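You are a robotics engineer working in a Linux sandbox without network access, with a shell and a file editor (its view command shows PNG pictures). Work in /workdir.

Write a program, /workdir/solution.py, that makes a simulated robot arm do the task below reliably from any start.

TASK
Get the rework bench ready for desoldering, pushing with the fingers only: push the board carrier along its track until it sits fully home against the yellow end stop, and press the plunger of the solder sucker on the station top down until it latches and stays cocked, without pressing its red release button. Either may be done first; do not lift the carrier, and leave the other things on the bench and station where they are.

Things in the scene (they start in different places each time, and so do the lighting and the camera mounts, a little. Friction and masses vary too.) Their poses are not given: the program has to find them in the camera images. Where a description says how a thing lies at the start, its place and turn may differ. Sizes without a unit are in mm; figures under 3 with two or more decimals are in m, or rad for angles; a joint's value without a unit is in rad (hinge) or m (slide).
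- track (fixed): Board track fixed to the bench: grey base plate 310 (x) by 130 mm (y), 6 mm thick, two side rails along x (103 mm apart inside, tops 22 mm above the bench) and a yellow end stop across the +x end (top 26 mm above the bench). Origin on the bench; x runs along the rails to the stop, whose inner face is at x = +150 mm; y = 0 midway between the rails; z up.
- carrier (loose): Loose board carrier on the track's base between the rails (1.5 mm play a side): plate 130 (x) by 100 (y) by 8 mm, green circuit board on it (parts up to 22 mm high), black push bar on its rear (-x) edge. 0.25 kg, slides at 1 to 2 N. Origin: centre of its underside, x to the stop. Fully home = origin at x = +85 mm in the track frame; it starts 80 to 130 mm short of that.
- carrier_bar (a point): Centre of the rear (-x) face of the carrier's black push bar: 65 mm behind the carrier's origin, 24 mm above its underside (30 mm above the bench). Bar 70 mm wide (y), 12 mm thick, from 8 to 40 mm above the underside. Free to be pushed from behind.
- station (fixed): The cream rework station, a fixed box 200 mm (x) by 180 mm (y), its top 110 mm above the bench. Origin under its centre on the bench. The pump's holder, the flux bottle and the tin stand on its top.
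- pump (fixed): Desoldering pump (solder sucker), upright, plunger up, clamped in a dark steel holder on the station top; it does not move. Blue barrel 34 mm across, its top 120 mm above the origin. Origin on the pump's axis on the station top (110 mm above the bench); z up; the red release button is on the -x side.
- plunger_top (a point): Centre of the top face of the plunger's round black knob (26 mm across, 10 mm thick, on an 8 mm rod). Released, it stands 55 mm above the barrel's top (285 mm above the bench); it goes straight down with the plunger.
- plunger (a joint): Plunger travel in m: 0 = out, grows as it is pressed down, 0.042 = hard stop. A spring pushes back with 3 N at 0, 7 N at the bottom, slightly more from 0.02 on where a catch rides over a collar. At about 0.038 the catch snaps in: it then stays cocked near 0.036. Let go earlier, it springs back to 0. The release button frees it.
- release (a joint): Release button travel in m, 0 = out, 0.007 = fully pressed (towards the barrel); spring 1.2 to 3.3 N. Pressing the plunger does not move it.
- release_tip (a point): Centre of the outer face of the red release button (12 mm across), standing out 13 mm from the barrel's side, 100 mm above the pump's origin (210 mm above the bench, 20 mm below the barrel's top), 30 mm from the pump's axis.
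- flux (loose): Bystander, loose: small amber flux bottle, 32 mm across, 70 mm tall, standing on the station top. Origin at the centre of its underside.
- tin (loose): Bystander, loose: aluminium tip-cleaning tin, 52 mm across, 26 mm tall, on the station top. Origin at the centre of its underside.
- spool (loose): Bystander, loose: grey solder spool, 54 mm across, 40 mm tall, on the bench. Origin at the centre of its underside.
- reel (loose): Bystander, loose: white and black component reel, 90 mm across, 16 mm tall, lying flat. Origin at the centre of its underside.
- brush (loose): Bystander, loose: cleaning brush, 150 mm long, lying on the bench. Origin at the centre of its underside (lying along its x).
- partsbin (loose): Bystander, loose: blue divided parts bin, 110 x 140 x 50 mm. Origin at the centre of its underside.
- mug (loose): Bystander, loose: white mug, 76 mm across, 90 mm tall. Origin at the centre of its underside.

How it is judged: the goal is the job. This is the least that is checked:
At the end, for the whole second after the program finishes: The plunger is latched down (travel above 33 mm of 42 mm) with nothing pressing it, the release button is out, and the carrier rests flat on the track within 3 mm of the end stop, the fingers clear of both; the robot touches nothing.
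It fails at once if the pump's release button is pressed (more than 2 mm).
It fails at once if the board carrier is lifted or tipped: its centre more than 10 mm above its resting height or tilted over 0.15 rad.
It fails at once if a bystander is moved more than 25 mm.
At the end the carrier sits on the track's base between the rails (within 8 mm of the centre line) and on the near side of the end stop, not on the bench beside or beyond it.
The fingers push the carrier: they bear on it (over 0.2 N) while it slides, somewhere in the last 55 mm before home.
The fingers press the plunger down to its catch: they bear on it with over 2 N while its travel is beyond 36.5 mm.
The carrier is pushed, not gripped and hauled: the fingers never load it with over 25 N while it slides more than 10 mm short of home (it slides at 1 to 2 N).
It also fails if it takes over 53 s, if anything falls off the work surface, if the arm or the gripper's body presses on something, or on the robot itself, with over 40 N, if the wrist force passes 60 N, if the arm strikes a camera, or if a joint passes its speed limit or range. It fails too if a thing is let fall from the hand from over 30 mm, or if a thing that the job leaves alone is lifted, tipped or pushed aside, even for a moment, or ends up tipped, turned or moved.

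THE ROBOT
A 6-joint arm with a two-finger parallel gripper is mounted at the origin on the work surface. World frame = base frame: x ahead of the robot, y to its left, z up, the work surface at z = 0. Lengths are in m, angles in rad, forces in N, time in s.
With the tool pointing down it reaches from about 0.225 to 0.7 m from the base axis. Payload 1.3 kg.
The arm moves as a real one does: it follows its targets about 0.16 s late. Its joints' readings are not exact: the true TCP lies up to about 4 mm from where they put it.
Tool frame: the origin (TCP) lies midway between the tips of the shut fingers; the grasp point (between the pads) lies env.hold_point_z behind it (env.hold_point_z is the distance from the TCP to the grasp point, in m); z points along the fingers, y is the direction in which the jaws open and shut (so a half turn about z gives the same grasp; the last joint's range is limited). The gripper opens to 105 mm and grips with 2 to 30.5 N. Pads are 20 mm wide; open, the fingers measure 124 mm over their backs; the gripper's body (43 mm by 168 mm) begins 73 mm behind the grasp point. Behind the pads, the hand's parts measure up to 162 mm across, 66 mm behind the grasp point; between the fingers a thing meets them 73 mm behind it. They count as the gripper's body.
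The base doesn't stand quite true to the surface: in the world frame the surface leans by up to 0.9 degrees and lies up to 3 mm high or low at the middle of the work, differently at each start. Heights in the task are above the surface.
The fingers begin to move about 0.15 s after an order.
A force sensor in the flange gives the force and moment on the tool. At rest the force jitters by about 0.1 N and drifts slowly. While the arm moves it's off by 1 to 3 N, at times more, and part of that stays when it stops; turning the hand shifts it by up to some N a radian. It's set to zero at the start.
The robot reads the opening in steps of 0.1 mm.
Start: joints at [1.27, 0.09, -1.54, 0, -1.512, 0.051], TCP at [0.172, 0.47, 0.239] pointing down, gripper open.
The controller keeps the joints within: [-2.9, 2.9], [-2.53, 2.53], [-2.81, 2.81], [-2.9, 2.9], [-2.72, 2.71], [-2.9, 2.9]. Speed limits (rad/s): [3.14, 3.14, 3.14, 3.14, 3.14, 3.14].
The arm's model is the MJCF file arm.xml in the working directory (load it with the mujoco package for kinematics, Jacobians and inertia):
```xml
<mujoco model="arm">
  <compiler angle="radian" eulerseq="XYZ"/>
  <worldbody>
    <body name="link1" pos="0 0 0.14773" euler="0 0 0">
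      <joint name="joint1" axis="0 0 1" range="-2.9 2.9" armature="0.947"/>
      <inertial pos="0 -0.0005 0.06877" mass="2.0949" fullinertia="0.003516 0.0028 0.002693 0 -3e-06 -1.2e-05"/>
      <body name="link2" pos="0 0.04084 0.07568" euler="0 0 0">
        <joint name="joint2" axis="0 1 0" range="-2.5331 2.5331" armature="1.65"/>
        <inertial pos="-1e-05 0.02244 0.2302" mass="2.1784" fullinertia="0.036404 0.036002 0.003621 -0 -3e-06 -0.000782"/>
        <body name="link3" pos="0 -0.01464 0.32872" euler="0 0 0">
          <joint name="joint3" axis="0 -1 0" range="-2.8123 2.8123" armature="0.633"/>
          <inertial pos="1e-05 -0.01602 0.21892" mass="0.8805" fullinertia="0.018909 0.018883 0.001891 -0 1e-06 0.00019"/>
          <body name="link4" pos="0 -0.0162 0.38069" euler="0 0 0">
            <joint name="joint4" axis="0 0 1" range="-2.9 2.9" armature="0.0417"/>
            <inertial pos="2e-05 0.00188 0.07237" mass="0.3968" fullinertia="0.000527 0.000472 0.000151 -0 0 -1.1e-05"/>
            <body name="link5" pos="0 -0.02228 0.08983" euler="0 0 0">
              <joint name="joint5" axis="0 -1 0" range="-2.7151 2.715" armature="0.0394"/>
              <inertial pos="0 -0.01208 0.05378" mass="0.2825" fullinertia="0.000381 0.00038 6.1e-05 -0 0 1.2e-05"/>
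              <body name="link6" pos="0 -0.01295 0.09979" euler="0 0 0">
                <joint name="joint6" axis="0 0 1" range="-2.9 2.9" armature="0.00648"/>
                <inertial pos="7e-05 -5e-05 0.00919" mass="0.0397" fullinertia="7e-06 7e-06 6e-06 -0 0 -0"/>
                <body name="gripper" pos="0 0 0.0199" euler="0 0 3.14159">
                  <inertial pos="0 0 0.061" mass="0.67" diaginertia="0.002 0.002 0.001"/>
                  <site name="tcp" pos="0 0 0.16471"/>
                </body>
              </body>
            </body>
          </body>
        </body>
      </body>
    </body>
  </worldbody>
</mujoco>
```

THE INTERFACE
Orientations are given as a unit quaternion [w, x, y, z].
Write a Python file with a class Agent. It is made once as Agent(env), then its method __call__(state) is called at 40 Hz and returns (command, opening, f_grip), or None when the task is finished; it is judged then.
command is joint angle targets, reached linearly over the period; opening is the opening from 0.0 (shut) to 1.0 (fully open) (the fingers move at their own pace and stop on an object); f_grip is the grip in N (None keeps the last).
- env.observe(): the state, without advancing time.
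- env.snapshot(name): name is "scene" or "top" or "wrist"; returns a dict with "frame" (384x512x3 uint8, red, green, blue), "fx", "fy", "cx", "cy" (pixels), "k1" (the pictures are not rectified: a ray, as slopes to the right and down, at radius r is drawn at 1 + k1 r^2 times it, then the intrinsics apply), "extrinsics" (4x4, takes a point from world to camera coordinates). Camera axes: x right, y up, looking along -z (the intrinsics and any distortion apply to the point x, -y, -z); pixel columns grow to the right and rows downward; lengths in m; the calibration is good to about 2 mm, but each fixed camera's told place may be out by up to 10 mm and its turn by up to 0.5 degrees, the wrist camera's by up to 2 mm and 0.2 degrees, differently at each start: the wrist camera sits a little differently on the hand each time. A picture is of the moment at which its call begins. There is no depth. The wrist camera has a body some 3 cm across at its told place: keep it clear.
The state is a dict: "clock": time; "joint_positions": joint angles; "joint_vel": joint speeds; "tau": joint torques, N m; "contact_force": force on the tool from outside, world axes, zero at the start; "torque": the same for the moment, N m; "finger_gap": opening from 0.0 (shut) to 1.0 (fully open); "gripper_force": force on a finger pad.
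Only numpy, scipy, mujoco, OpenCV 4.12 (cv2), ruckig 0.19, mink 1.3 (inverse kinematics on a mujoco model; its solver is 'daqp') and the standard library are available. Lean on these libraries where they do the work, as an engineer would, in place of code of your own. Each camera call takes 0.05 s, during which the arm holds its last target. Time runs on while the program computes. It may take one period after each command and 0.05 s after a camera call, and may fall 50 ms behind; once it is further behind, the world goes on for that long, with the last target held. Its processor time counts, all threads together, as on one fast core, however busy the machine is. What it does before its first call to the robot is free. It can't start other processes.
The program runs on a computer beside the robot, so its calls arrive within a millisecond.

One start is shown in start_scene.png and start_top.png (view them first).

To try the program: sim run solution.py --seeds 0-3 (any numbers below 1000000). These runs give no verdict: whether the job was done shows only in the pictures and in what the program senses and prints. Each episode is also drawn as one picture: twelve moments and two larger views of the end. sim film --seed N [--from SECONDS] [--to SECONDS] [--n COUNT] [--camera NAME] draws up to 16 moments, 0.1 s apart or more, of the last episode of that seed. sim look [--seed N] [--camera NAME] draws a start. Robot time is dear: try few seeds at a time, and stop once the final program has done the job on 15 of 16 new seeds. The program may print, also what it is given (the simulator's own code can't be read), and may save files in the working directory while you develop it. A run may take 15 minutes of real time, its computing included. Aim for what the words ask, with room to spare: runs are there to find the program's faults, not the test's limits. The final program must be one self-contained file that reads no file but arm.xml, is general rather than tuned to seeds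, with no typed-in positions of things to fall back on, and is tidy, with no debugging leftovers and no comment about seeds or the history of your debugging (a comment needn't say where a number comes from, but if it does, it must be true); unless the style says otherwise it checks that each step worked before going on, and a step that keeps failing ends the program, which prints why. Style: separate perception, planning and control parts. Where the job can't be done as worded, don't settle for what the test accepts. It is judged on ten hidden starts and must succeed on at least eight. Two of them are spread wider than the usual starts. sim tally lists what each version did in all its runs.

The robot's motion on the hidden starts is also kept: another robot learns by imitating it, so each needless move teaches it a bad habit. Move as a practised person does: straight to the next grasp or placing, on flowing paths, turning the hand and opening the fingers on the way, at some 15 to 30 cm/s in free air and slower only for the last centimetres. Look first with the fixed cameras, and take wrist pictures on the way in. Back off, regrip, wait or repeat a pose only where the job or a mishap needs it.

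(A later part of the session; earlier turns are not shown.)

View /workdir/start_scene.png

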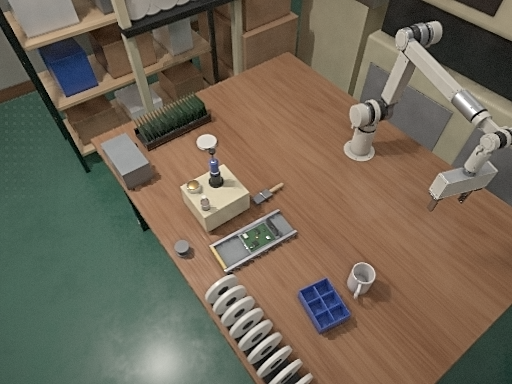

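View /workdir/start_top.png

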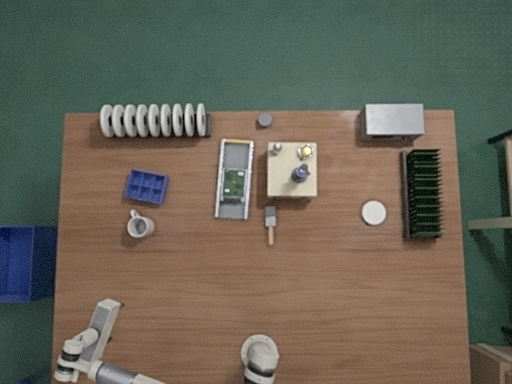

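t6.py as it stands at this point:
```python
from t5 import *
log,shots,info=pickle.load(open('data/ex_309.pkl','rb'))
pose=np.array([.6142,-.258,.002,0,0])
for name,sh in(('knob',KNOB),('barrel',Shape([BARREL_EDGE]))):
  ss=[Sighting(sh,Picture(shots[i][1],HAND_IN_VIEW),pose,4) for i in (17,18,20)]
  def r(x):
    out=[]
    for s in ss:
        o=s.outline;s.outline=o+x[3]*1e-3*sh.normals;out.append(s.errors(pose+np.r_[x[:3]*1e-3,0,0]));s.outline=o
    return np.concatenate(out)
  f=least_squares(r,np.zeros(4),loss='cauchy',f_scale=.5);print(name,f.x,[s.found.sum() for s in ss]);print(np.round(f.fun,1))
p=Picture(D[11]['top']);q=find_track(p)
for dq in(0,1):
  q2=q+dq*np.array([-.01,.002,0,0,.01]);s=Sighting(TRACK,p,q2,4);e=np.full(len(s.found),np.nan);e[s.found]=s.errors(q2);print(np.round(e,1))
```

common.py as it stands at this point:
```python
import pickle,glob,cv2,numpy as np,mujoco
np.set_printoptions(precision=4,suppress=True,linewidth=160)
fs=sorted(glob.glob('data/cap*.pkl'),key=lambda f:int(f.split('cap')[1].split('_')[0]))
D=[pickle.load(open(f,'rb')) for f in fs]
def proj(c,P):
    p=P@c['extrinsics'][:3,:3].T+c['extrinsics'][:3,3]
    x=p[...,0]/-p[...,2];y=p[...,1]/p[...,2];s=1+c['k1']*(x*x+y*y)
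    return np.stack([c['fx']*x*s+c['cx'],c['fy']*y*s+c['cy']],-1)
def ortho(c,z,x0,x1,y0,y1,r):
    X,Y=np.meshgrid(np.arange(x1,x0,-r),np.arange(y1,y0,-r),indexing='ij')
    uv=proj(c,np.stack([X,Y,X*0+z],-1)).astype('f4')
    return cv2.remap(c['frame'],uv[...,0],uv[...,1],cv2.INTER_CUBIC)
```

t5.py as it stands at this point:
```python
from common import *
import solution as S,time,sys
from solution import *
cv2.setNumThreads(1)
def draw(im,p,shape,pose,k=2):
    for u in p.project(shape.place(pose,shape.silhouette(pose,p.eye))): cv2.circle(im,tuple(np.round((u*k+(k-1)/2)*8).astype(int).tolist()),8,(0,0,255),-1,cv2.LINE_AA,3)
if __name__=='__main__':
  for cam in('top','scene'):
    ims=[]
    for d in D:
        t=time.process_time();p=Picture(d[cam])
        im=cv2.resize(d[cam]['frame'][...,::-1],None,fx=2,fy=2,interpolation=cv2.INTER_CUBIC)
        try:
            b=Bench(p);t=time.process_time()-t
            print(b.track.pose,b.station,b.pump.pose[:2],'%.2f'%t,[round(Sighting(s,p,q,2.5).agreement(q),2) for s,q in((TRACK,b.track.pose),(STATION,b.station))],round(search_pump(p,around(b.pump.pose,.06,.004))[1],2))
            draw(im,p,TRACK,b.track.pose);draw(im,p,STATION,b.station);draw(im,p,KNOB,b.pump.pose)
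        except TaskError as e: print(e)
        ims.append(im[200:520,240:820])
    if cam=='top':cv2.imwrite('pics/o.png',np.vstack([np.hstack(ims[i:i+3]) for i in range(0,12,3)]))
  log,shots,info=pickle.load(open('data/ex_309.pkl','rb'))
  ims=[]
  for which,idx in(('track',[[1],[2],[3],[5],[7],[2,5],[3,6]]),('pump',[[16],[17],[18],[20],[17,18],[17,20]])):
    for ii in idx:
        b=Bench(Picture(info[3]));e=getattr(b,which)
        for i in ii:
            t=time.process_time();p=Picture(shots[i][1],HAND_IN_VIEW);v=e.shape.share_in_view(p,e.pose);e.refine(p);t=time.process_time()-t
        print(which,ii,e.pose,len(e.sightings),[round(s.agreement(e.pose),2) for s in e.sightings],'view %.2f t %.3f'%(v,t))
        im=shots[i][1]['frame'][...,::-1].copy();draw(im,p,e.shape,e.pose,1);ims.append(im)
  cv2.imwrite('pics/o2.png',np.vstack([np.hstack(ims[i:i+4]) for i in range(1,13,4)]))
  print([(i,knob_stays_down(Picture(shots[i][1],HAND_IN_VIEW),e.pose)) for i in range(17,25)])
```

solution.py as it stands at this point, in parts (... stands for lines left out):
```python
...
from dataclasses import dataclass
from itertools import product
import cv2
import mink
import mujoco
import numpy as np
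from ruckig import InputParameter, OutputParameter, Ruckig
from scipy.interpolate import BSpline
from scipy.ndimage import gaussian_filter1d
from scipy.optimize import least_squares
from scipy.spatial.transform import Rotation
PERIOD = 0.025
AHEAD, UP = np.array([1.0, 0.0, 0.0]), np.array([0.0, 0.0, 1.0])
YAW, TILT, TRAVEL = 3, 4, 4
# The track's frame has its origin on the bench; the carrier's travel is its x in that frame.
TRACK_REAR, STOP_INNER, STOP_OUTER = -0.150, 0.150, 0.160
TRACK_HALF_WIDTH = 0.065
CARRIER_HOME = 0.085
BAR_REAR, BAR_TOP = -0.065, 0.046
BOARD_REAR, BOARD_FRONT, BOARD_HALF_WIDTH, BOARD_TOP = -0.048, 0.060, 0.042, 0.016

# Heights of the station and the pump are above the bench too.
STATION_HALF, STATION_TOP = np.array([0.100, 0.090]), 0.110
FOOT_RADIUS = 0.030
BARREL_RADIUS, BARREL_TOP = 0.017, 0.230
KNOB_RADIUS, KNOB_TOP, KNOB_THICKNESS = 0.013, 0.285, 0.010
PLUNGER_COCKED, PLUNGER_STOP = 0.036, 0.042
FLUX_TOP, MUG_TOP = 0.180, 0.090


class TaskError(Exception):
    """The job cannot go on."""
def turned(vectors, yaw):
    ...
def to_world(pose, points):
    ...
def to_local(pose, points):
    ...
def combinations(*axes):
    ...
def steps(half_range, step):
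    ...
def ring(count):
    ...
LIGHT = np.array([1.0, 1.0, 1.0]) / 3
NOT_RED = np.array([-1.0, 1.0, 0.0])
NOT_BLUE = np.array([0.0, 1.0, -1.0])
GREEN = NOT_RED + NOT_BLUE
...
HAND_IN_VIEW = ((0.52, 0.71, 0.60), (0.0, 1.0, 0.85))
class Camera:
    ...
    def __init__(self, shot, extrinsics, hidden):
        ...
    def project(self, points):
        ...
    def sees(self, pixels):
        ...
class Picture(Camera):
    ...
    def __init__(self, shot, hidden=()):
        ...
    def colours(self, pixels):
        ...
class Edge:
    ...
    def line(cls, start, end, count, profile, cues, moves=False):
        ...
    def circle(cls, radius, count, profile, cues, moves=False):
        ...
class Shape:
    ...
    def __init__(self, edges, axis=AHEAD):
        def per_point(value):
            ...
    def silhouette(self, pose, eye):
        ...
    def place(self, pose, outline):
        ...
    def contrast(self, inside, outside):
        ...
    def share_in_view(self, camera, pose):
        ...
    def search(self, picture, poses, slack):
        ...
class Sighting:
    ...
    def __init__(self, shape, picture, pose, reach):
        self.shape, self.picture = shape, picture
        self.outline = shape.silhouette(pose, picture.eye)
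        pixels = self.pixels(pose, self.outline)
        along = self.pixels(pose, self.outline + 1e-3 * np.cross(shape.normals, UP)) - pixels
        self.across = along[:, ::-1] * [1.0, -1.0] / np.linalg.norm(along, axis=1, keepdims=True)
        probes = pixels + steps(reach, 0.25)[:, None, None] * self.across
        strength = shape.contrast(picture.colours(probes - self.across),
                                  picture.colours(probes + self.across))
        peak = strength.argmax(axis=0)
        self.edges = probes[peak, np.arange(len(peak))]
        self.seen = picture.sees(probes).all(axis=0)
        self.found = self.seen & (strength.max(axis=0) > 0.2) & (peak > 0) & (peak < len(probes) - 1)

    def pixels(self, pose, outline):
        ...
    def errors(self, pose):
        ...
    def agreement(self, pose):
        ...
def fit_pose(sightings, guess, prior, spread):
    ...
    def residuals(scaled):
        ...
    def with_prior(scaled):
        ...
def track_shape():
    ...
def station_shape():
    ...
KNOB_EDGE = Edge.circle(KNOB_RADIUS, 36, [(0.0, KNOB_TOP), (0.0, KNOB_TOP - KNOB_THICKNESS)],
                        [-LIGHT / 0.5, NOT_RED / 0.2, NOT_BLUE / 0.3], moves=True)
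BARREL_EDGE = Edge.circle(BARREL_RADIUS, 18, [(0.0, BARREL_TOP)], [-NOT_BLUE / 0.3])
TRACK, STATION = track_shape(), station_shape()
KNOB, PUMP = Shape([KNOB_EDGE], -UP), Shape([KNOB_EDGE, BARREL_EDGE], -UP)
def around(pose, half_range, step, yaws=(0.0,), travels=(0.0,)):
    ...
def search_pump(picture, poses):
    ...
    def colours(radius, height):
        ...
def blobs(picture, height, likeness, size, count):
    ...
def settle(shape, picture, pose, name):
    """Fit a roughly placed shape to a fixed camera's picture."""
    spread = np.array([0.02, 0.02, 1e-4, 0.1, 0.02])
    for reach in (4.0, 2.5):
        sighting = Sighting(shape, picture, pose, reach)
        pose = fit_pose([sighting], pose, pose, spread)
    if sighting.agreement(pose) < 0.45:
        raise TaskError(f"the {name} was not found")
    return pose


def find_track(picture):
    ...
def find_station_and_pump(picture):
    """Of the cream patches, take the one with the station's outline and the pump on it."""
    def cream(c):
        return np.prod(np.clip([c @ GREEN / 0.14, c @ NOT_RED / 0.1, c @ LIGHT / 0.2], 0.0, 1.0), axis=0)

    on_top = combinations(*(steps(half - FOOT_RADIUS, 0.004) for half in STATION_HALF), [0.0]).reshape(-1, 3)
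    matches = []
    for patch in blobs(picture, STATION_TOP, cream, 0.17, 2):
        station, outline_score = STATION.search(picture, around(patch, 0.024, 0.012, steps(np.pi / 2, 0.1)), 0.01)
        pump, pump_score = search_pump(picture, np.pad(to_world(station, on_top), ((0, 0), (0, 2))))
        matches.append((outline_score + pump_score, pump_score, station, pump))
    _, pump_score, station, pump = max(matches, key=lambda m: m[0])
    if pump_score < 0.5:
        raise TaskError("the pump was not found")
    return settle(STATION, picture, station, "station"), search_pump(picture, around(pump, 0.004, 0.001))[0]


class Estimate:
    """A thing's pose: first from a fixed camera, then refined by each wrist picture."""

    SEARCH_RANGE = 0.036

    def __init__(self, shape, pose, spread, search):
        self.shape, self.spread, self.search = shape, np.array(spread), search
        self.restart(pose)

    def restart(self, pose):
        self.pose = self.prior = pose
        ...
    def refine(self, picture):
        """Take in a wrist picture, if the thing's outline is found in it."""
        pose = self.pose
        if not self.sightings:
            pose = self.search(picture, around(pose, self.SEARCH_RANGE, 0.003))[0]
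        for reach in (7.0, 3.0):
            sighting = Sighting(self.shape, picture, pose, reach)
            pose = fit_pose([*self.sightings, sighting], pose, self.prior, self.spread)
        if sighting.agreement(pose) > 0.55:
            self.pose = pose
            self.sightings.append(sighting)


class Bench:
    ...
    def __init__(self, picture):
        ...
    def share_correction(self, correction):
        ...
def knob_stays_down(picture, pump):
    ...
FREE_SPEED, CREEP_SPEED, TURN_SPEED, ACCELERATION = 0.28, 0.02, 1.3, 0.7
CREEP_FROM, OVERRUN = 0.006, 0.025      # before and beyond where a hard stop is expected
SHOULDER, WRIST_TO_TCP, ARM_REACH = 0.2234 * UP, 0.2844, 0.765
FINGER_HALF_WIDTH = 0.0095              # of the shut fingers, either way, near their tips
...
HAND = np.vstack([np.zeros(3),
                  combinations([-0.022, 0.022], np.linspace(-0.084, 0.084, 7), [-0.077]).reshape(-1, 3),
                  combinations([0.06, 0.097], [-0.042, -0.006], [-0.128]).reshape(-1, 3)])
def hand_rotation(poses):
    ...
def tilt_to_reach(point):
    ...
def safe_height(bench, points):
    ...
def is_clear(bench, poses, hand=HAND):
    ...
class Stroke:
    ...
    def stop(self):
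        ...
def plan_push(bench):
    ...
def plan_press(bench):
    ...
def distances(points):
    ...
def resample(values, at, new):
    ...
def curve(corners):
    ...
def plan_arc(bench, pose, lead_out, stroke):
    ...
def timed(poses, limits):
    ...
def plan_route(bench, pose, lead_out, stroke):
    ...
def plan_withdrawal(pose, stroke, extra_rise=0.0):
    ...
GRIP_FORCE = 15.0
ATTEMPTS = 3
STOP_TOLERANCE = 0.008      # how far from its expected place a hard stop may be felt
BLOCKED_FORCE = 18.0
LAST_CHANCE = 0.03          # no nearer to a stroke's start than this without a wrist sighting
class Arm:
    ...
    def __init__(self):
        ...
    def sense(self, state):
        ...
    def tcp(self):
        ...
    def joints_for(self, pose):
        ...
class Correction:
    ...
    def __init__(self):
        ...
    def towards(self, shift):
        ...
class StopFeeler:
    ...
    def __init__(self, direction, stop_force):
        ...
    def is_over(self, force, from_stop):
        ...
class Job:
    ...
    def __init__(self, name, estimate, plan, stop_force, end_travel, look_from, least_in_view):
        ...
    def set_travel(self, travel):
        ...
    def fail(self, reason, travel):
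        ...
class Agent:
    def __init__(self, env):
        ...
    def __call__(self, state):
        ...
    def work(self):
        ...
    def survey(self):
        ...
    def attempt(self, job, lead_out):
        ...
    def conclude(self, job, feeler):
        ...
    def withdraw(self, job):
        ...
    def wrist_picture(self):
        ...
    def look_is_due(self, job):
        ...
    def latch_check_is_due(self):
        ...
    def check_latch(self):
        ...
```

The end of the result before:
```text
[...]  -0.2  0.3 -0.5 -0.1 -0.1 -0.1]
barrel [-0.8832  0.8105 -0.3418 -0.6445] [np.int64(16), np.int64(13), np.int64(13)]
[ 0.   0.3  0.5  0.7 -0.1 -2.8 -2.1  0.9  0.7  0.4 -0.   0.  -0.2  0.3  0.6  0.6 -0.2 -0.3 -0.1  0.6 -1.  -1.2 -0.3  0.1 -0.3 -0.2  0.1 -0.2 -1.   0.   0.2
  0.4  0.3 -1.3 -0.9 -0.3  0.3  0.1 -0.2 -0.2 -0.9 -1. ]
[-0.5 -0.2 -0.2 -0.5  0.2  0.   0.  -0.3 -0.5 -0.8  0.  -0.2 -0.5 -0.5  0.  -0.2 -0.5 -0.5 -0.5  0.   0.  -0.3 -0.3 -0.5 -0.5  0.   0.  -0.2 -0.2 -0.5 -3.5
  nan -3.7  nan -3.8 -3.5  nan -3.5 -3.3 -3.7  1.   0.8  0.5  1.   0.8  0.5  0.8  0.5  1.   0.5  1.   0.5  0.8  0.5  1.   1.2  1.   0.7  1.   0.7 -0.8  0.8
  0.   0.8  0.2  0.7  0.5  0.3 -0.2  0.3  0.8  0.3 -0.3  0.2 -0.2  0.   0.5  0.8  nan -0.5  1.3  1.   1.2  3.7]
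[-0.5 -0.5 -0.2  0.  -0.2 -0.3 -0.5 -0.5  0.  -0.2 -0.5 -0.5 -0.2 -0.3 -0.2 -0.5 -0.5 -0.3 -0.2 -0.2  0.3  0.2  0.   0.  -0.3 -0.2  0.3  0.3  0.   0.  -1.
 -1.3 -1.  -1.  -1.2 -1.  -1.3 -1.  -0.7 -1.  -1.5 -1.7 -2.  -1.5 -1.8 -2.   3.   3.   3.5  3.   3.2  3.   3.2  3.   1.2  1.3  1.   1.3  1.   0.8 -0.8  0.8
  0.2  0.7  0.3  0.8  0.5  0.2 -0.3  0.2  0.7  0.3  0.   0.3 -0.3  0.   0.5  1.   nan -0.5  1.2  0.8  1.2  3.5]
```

```bash
cd /workdir; python - <<'E'
s=open('solution.py').read()
s=s.replace("""        strength = shape.contrast(picture.colours(probes - self.across),
                                  picture.colours(probes + self.across))
""","""        # Logarithms would draw a blurred edge to its darker side, so go back to plain colours.
        inside, outside = (np.exp(picture.colours(probes + side * self.across)) for side in (-1, 1))
        level = inside.mean(axis=(0, 2), keepdims=True)
        strength = shape.contrast(inside / level, outside / level)
""")
open('solution.py','w').write(s)
E
python t6.py; python t5.py | grep -v "was not"
cat > t7.py <<'E'
from common import *
f=D[11]['top']['frame'][150:250,275:345];y=cv2.cvtColor(f,cv2.COLOR_RGB2YCrCb).astype('f4')
z=lambda a:cv2.resize(np.clip(a,0,255).astype('u1'),None,fx=6,fy=6,interpolation=cv2.INTER_NEAREST)
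g=lambda a:np.dstack([a]*3)
cv2.imwrite('pics/o.png',np.hstack([z(f[...,::-1]),z(g((y[...,1]-128)*5+128)),z(g((y[...,2]-128)*5+128))]))
E
python t7.py
```

View /workdir/pics/o.png

```text
knob [-0.4852  0.1074  1.7381 -1.1296] [np.int64(33), np.int64(36), np.int64(34)]
[ 0.7 -0.1  0.7  0.6  1.   0.4  0.1  0.6 -0.1  0.7  0.1 -0.9 -0.8 -1.  -1.  -0.6  0.   0.1  0.1 -0.2  0.   0.1 -0.   0.2  0.7  0.6 -0.6  0.3 -0.  -0.6  0.2
  0.3  0.7  0.6 -5.6  0.4 -0.2  0.2  0.6 -0.7  0.   0.1 -1.2 -0.7 -0.9 -0.6 -0.2  0.  -0.1  0.1 -0.1 -0.1  0.6  0.6  0.2  0.5  0.1 -0.2  0.1 -0.5 -0.5 -0.6
 -0.3 -0.3  0.3 -0.9 -1.  -0.1  0.1  0.2  0.1 -0.1  0.8 -1.  -4.5 -0.4 -1.2 -0.8 -0.3 -0.  -0.3  0.2 -0.2  0.2  0.7  0.5  0.5  0.6  0.2  0.   0.3  0.   0.2
 -0.4 -0.7 -0.8 -0.2 -0.2 -0.2 -0.8  0.3 -0.5  0.2]
barrel [-1.2953  0.4089 -1.0865 -0.5382] [np.int64(16), np.int64(13), np.int64(13)]
[-0.1  0.8  0.8  1.5 -0.3 -1.6 -0.6  0.8  0.2 -0.1  0.3  0.3 -0.4 -0.3  0.1  0.5 -0.1  0.2  0.   0.2 -0.4  0.3  0.1  0.4  0.2 -0.2 -0.1  0.  -0.2 -0.1  0.1
  0.2 -0.1 -0.7 -0.  -0.2 -0.1 -0.3  0.   0.2 -0.7  0. ]
[-0.5  0.2  0.3  0.  -0.2 -0.5  0.2 -0.3 -0.2 -0.5 -0.8  0.  -0.2 -0.5 -0.7  0.   0.7 -0.5  0.3  0.  -0.3 -0.3 -0.5 -0.8  0.   0.  -0.3 -0.5 -0.5  0.3  0.2
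 -0.3  0.  -0.2 -0.3  0.  -0.5  0.   0.3 -0.2 -1.2 -1.5 -1.  -1.3 -1.5 -1.  -0.5 -0.2 -0.7 -0.3  0.  -0.3 -0.8 -0.5  0.   0.   0.  -0.2  0.   0.3  nan  nan
  nan -0.3 -0.5  0.   0.5  0.  -0.5 -0.3 -0.3 -0.2  0.   0.5  1.   0.3  0.7  0.2  nan  nan  0.   0.5  0.5  2. ]
[-0.7  0.  -0.3 -0.3  0.3  0.  -0.2 -0.5 -0.8  0.  -0.2 -0.5 -0.7  0.  -0.3  0.5  0.2  0.  -0.2 -0.5  0.2  0.2  0.  -0.3 -0.5  0.3  0.3  0.  -0.2 -0.5  2.8
  2.2  2.5  3.   2.5  2.8  3.   2.5  2.8  2.2 -3.7  nan -3.5 -3.7  nan -3.5  1.8  2.3  1.7  2.2  2.   2.2  1.7  2.   0.   0.   0.  -0.3  0.   0.3  nan  nan
  nan -0.3 -0.5  0.2  0.3  0.  -0.5  0.   0.   0.   0.   0.5  1.   0.2  0.7  0.5  nan  nan  0.   0.5  0.3  2. ]
[ 0.607   0.3125  0.     -0.0468 -0.0027] [ 0.6442 -0.2678 -0.     -0.174   0.    ] [ 0.6041 -0.2416] 0.23 [np.float64(0.96), np.float64(0.95)] 0.7
[ 0.4847  0.2692  0.     -0.1667 -0.0151] [ 0.5773 -0.2978 -0.      0.0224  0.    ] [ 0.531 -0.302] 0.22 [np.float64(0.93), np.float64(0.98)] 0.69
[ 0.5292 -0.1949  0.      0.1077 -0.0418] [ 0.5233  0.0815  0.     -0.4799  0.    ] [0.5181 0.1013] 0.22 [np.float64(0.92), np.float64(0.95)] 0.73
[ 0.5965 -0.0965  0.     -0.2246 -0.0108] [ 0.5345  0.3094 -0.      0.0795  0.    ] [0.507  0.3028] 0.22 [np.float64(0.96), np.float64(0.95)] 0.69
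[ 0.5965 -0.1329  0.     -0.1672 -0.0042] [ 0.5701  0.1662 -0.      0.1208  0.    ] [0.5407 0.1841] 0.21 [np.float64(0.94), np.float64(0.95)] 0.7
[ 0.499  -0.1584  0.     -0.076   0.0058] [ 0.6867  0.105  -0.     -0.4192  0.    ] [0.6383 0.0948] 0.22 [np.float64(0.87), np.float64(0.98)] 0.66
[ 0.496   0.3033  0.     -0.2348  0.0048] [ 0.6691 -0.235  -0.      0.259   0.    ] [ 0.6477 -0.2294] 0.21 [np.float64(0.92), np.float64(1.0)] 0.75
[ 0.5471  0.2459  0.      0.1695 -0.0222] [ 0.5544 -0.2331 -0.     -0.4942  0.    ] [ 0.5162 -0.2259] 0.21 [np.float64(0.94), np.float64(0.92)] 0.71
[ 0.6001 -0.2139  0.     -0.0677 -0.033 ] [0.609  0.1631 0.     0.117  0.    ] [0.5768 0.1425] 0.21 [np.float64(0.94), np.float64(1.0)] 0.71
[ 0.5248 -0.1568  0.      0.1645 -0.0063] [ 0.5976  0.2441 -0.     -0.0244  0.    ] [0.584 0.258] 0.22 [np.float64(0.93), np.float64(0.85)] 0.64
[ 0.5321  0.2547  0.      0.2067 -0.0018] [ 0.512  -0.3014 -0.     -0.3806  0.    ] [ 0.4823 -0.2847] 0.22 [np.float64(0.96), np.float64(1.0)] 0.68
[ 0.547  -0.138   0.     -0.1763 -0.0299] [0.4151 0.2843 0.     0.0667 0.    ] [0.391 0.271] 0.21 [np.float64(0.9), np.float64(0.98)] 0.69
[ 0.5086 -0.1957  0.      0.1189 -0.0398] [ 0.4987  0.0763 -0.     -0.4843  0.    ] [0.4991 0.1033] 0.21 [np.float64(0.94), np.float64(0.82)] 0.62
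[ 0.5864 -0.0771 -0.     -0.215  -0.0089] [ 0.5194  0.3135 -0.      0.0556  0.    ] [0.5009 0.3183] 0.23 [np.float64(0.99), np.float64(0.95)] 0.66
[ 0.509  -0.1537  0.     -0.0679  0.0076] [ 0.6959  0.1064 -0.     -0.4311  0.    ] [0.6509 0.1028] 0.22 [np.float64(0.94), np.float64(0.92)] 0.59
[ 0.4921  0.2935  0.     -0.2207 -0.0209] [ 0.6645 -0.2091 -0.      0.2944  0.    ] [ 0.6597 -0.2311] 0.23 [np.float64(0.82), np.float64(0.48)] 0.63
[ 0.5341  0.2518  0.      0.1582 -0.0202] [ 0.5608 -0.1865  0.     -0.5073  0.    ] [ 0.5111 -0.2128] 0.26 [np.float64(0.99), np.float64(0.55)] 0.6
[ 0.5271 -0.1484 -0.      0.175  -0.0035] [ 0.5986  0.2472 -0.     -0.0266  0.    ] [0.588 0.27 ] 0.22 [np.float64(0.98), np.float64(0.95)] 0.57
[ 0.5168  0.2602 -0.      0.2108  0.0005] [ 0.5166 -0.2446 -0.     -0.4027  0.    ] [ 0.4761 -0.2736] 0.23 [np.float64(1.0), np.float64(0.5)] 0.56
[ 0.5553 -0.1423 -0.     -0.1685 -0.0284] [ 0.4269  0.2783 -0.      0.0525  0.    ] [0.4055 0.2728] 0.23 [np.float64(0.92), np.float64(0.82)] 0.55
track [1] [ 0.6136  0.2983  0.0056 -0.0481  0.0023] 1 [np.float64(0.97)] view 0.39 t 0.027
track [2] [ 0.6141  0.2986  0.0046 -0.0493 -0.0042] 1 [np.float64(0.95)] view 0.49 t 0.033
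track [3] [ 0.6148  0.2987  0.0043 -0.0511 -0.0039] 1 [np.float64(1.0)] view 0.62 t 0.028
track [5] [ 0.6146  0.2986  0.004  -0.0509 -0.0036] 1 [np.float64(1.0)] view 0.49 t 0.027
track [7] [ 0.615   0.2985  0.0045 -0.0509 -0.0042] 1 [np.float64(1.0)] view 0.45 t 0.033
track [2, 5] [ 0.6142  0.2985  0.004  -0.0505 -0.0036] 2 [np.float64(1.0), np.float64(1.0)] view 0.57 t 0.025
track [3, 6] [ 0.6148  0.2987  0.0043 -0.0508 -0.0041] 2 [np.float64(1.0), np.float64(1.0)] view 0.43 t 0.018
pump [16] [ 0.6041 -0.2416  0.      0.      0.    ] 0 [] view 0.91 t 0.021
pump [17] [ 0.6092 -0.2628 -0.0081 -0.     -0.    ] 1 [np.float64(0.81)] view 1.00 t 0.024
pump [18] [ 0.6105 -0.2582 -0.0062 -0.     -0.    ] 1 [np.float64(0.89)] view 1.00 t 0.017
pump [20] [ 0.6102 -0.2578 -0.0063 -0.     -0.    ] 1 [np.float64(0.87)] view 0.78 t 0.018
pump [17, 18] [ 0.6121 -0.2585 -0.0002  0.     -0.    ] 2 [np.float64(0.69), np.float64(0.74)] view 1.00 t 0.027
pump [17, 20] [ 0.6122 -0.2584  0.0001  0.     -0.    ] 2 [np.float64(0.65), np.float64(0.65)] view 1.00 t 0.024
[(17, np.False_), (18, np.False_), (19, np.False_), (20, np.False_), (21, np.True_), (22, np.True_), (23, np.True_), (24, np.True_)]
```

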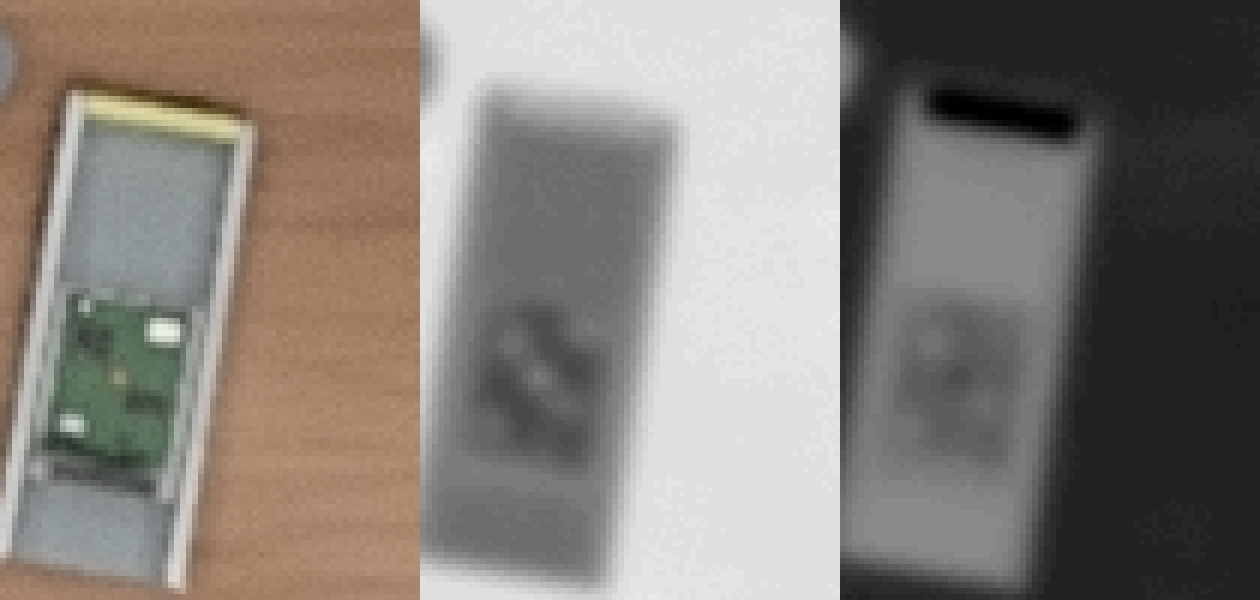

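```bash
cd /workdir; python - <<'E'
s=open('solution.py').read()
s=s.replace("BARREL_RADIUS, BARREL_TOP = 0.017, 0.230\nKNOB_RADIUS, KNOB_TOP, KNOB_THICKNESS = 0.013, 0.285, 0.010","BARREL_RADIUS, BARREL_TOP = 0.0165, 0.230\nKNOB_RADIUS, KNOB_TOP, KNOB_THICKNESS = 0.012, 0.285, 0.010")
s=s.replace("# Heights of the station and the pump are above the bench too.","# Heights are above the bench here too; radii are as the outlines appear in wrist pictures.")
s=s.replace("agreement(pose) < 0.45","agreement(pose) < 0.65")
s=s.replace("""    SEARCH_RANGE = 0.036

""","")
s=s.replace("""        pose = self.pose
        if not self.sightings:
            pose = self.search(picture, around(pose, self.SEARCH_RANGE, 0.003))[0]
""","""        candidates = around(self.pose, 0.01, 0.002) if self.sightings else around(self.pose, 0.036, 0.003)
        pose = self.search(picture, candidates)[0]
""")
open('solution.py','w').write(s)
E
python t5.py | tail -14
cat > t8.py <<'E'
from common import *
from solution import *
import time
cv2.setNumThreads(1)
ims=[]
for d in D:
    b=Bench(Picture(d['top']));arm=Arm();arm.sense(d['state']);pose=arm.pose;lead=None
    jobs=sorted([(b.track,plan_push,.085),(b.pump,plan_press,.036)],key=lambda j:np.linalg.norm(j[0].pose[:2]-pose[:2]))
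    all=[];msg=''
    for e,pl,tr in jobs:
        t=time.process_time();s=pl(b);r=plan_route(b,pose,lead,s);t=time.process_time()-t
        k=np.argmax(((r[:,:3]-s.stop)@s.direction>.005)&(np.arange(len(r))>len(r)-70));r=r[:k];pose=r[-1];lead=s.lead_out;e.pose[4]=tr;all.append(r)
        msg+=' %s att %s T %.1f cpu %.3f'%(pl.__name__,s.attitude-[b.track.pose[3]*(pl is plan_push),0],len(r)/40,t)
    all.append(plan_withdrawal(pose,s));r=np.vstack(all)
    q=[];err=0
    for p in r:
        q.append(arm.joints_for(p).copy());err=max(err,np.linalg.norm(arm.target.data.site_xpos[0]-p[:3]))
    q=np.array(q);print(msg,'qd',np.abs(np.diff(q,axis=0)).max(0).round(3)*40,'err %.4f'%err,'elbow %.2f'%np.abs(q[:,2]).min())
    im=np.full((420,600,3),255,'u1');f=lambda a,b:np.stack([a,b],1).astype('i4')
    for P,c in((f(300-r[:,1]*500,380-r[:,0]*500),(255,0,0)),(f(300-r[:,1]*500,400-r[:,2]*500),(0,0,255)),(f(np.arange(len(r)-1)*1.5,415-np.linalg.norm(np.diff(r[:,:3],axis=0),axis=1)*40*200),(0,150,0))): cv2.polylines(im,[P],False,c)
    B=np.array([[1,1,0],[1,-1,0],[-1,-1,0],[-1,1,0.]])
    for P in(to_world(b.station,B*[.1,.09,0]),to_world(b.track.pose,B*[.155,.065,0])):cv2.polylines(im,[f(300-P[:,1]*500,380-P[:,0]*500)],True,(0,0,0))
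    ims.append(im)
cv2.imwrite('pics/o.png',np.vstack([np.hstack(ims[i:i+3]) for i in range(0,12,3)]))
E
python t8.py
```

View /workdir/pics/o.png

```text
track [1] [ 0.6136  0.2983  0.0056 -0.0481  0.0023] 1 [np.float64(0.97)] view 0.39 t 0.028
track [2] [ 0.6141  0.2986  0.0046 -0.0493 -0.0042] 1 [np.float64(0.95)] view 0.49 t 0.026
track [3] [ 0.6148  0.2987  0.0043 -0.0511 -0.0039] 1 [np.float64(1.0)] view 0.62 t 0.036
track [5] [ 0.6146  0.2986  0.004  -0.0509 -0.0036] 1 [np.float64(1.0)] view 0.49 t 0.029
track [7] [ 0.615   0.2985  0.0045 -0.0509 -0.0042] 1 [np.float64(1.0)] view 0.45 t 0.044
track [2, 5] [ 0.6142  0.2986  0.0041 -0.0503 -0.0036] 2 [np.float64(0.98), np.float64(1.0)] view 0.57 t 0.028
track [3, 6] [ 0.6148  0.2987  0.0043 -0.0508 -0.0041] 2 [np.float64(1.0), np.float64(1.0)] view 0.43 t 0.026
pump [16] [ 0.6124 -0.2589  0.0025 -0.     -0.    ] 1 [np.float64(0.74)] view 0.98 t 0.028
pump [17] [ 0.6128 -0.2586  0.002   0.     -0.    ] 1 [np.float64(0.91)] view 1.00 t 0.020
pump [18] [ 0.6134 -0.2578  0.0024 -0.     -0.    ] 1 [np.float64(0.89)] view 1.00 t 0.023
pump [20] [ 0.6133 -0.2578  0.0023 -0.     -0.    ] 1 [np.float64(0.91)] view 0.76 t 0.022
pump [17, 18] [ 0.6135 -0.2579  0.0034 -0.     -0.    ] 2 [np.float64(0.91), np.float64(0.89)] view 1.00 t 0.021
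pump [17, 20] [ 0.6134 -0.2579  0.0033  0.     -0.    ] 2 [np.float64(0.91), np.float64(0.91)] view 1.00 t 0.021
[(17, np.False_), (18, np.False_), (19, np.False_), (20, np.False_), (21, np.True_), (22, np.True_), (23, np.True_), (24, np.True_)]
 plan_push att [0. 0.] T 3.4 cpu 0.015 plan_press att [-0.3804  0.    ] T 4.3 cpu 0.015 qd [0.52 0.52 0.72 0.   0.48 0.92] err 0.0000 elbow 0.63
 plan_push att [0. 0.] T 3.4 cpu 0.014 plan_press att [-0.5171  0.    ] T 4.4 cpu 0.016 qd [0.48 0.52 0.76 0.   0.48 1.  ] err 0.0000 elbow 0.88
 plan_press att [0.1931 0.    ] T 3.6 cpu 0.013 plan_push att [0. 0.] T 4.2 cpu 0.016 qd [0.6  0.4  0.68 0.   0.52 0.52] err 0.0000 elbow 1.26
 plan_press att [0.5385 0.    ] T 3.1 cpu 0.013 plan_push att [0. 0.] T 4.0 cpu 0.014 qd [0.52 0.48 0.72 0.   0.56 0.44] err 0.0000 elbow 1.02
 plan_press att [0.3298 0.    ] T 3.5 cpu 0.013 plan_push att [0. 0.] T 3.8 cpu 0.015 qd [0.56 0.44 0.68 0.   0.48 0.48] err 0.0000 elbow 1.09
 plan_press att [0.1477 0.    ] T 3.9 cpu 0.013 plan_push att [0. 0.] T 3.8 cpu 0.016 qd [0.56 0.68 1.12 0.   0.52 0.4 ] err 0.0000 elbow 0.73
 plan_push att [0. 0.] T 3.3 cpu 0.014 plan_press att [-0.3413  0.14  ] T 4.3 cpu 0.015 qd [0.44 0.64 0.96 0.   0.48 1.04] err 0.0000 elbow 0.67
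 plan_push att [0. 0.] T 3.5 cpu 0.015 plan_press att [-0.4141  0.    ] T 4.0 cpu 0.018 qd [0.56 0.52 0.52 0.   0.44 0.76] err 0.0000 elbow 1.09
 plan_press att [0.2427 0.    ] T 3.6 cpu 0.014 plan_push att [0. 0.] T 4.2 cpu 0.016 qd [0.56 0.52 0.72 0.   0.52 0.44] err 0.0000 elbow 0.98
 plan_press att [0.416 0.   ] T 3.5 cpu 0.014 plan_push att [0. 0.] T 4.2 cpu 0.014 qd [0.52 0.6  0.96 0.   0.48 0.48] err 0.0000 elbow 0.77
 plan_push att [0. 0.] T 3.3 cpu 0.015 plan_press att [-0.5333  0.    ] T 4.2 cpu 0.015 qd [0.56 0.52 0.52 0.   0.44 0.76] err 0.0000 elbow 1.10
 plan_press att [0.6078 0.    ] T 2.9 cpu 0.014 plan_push att [0. 0.] T 4.2 cpu 0.020 qd [0.64 0.6  0.52 0.   0.6  0.52] err 0.0000 elbow 1.43
```

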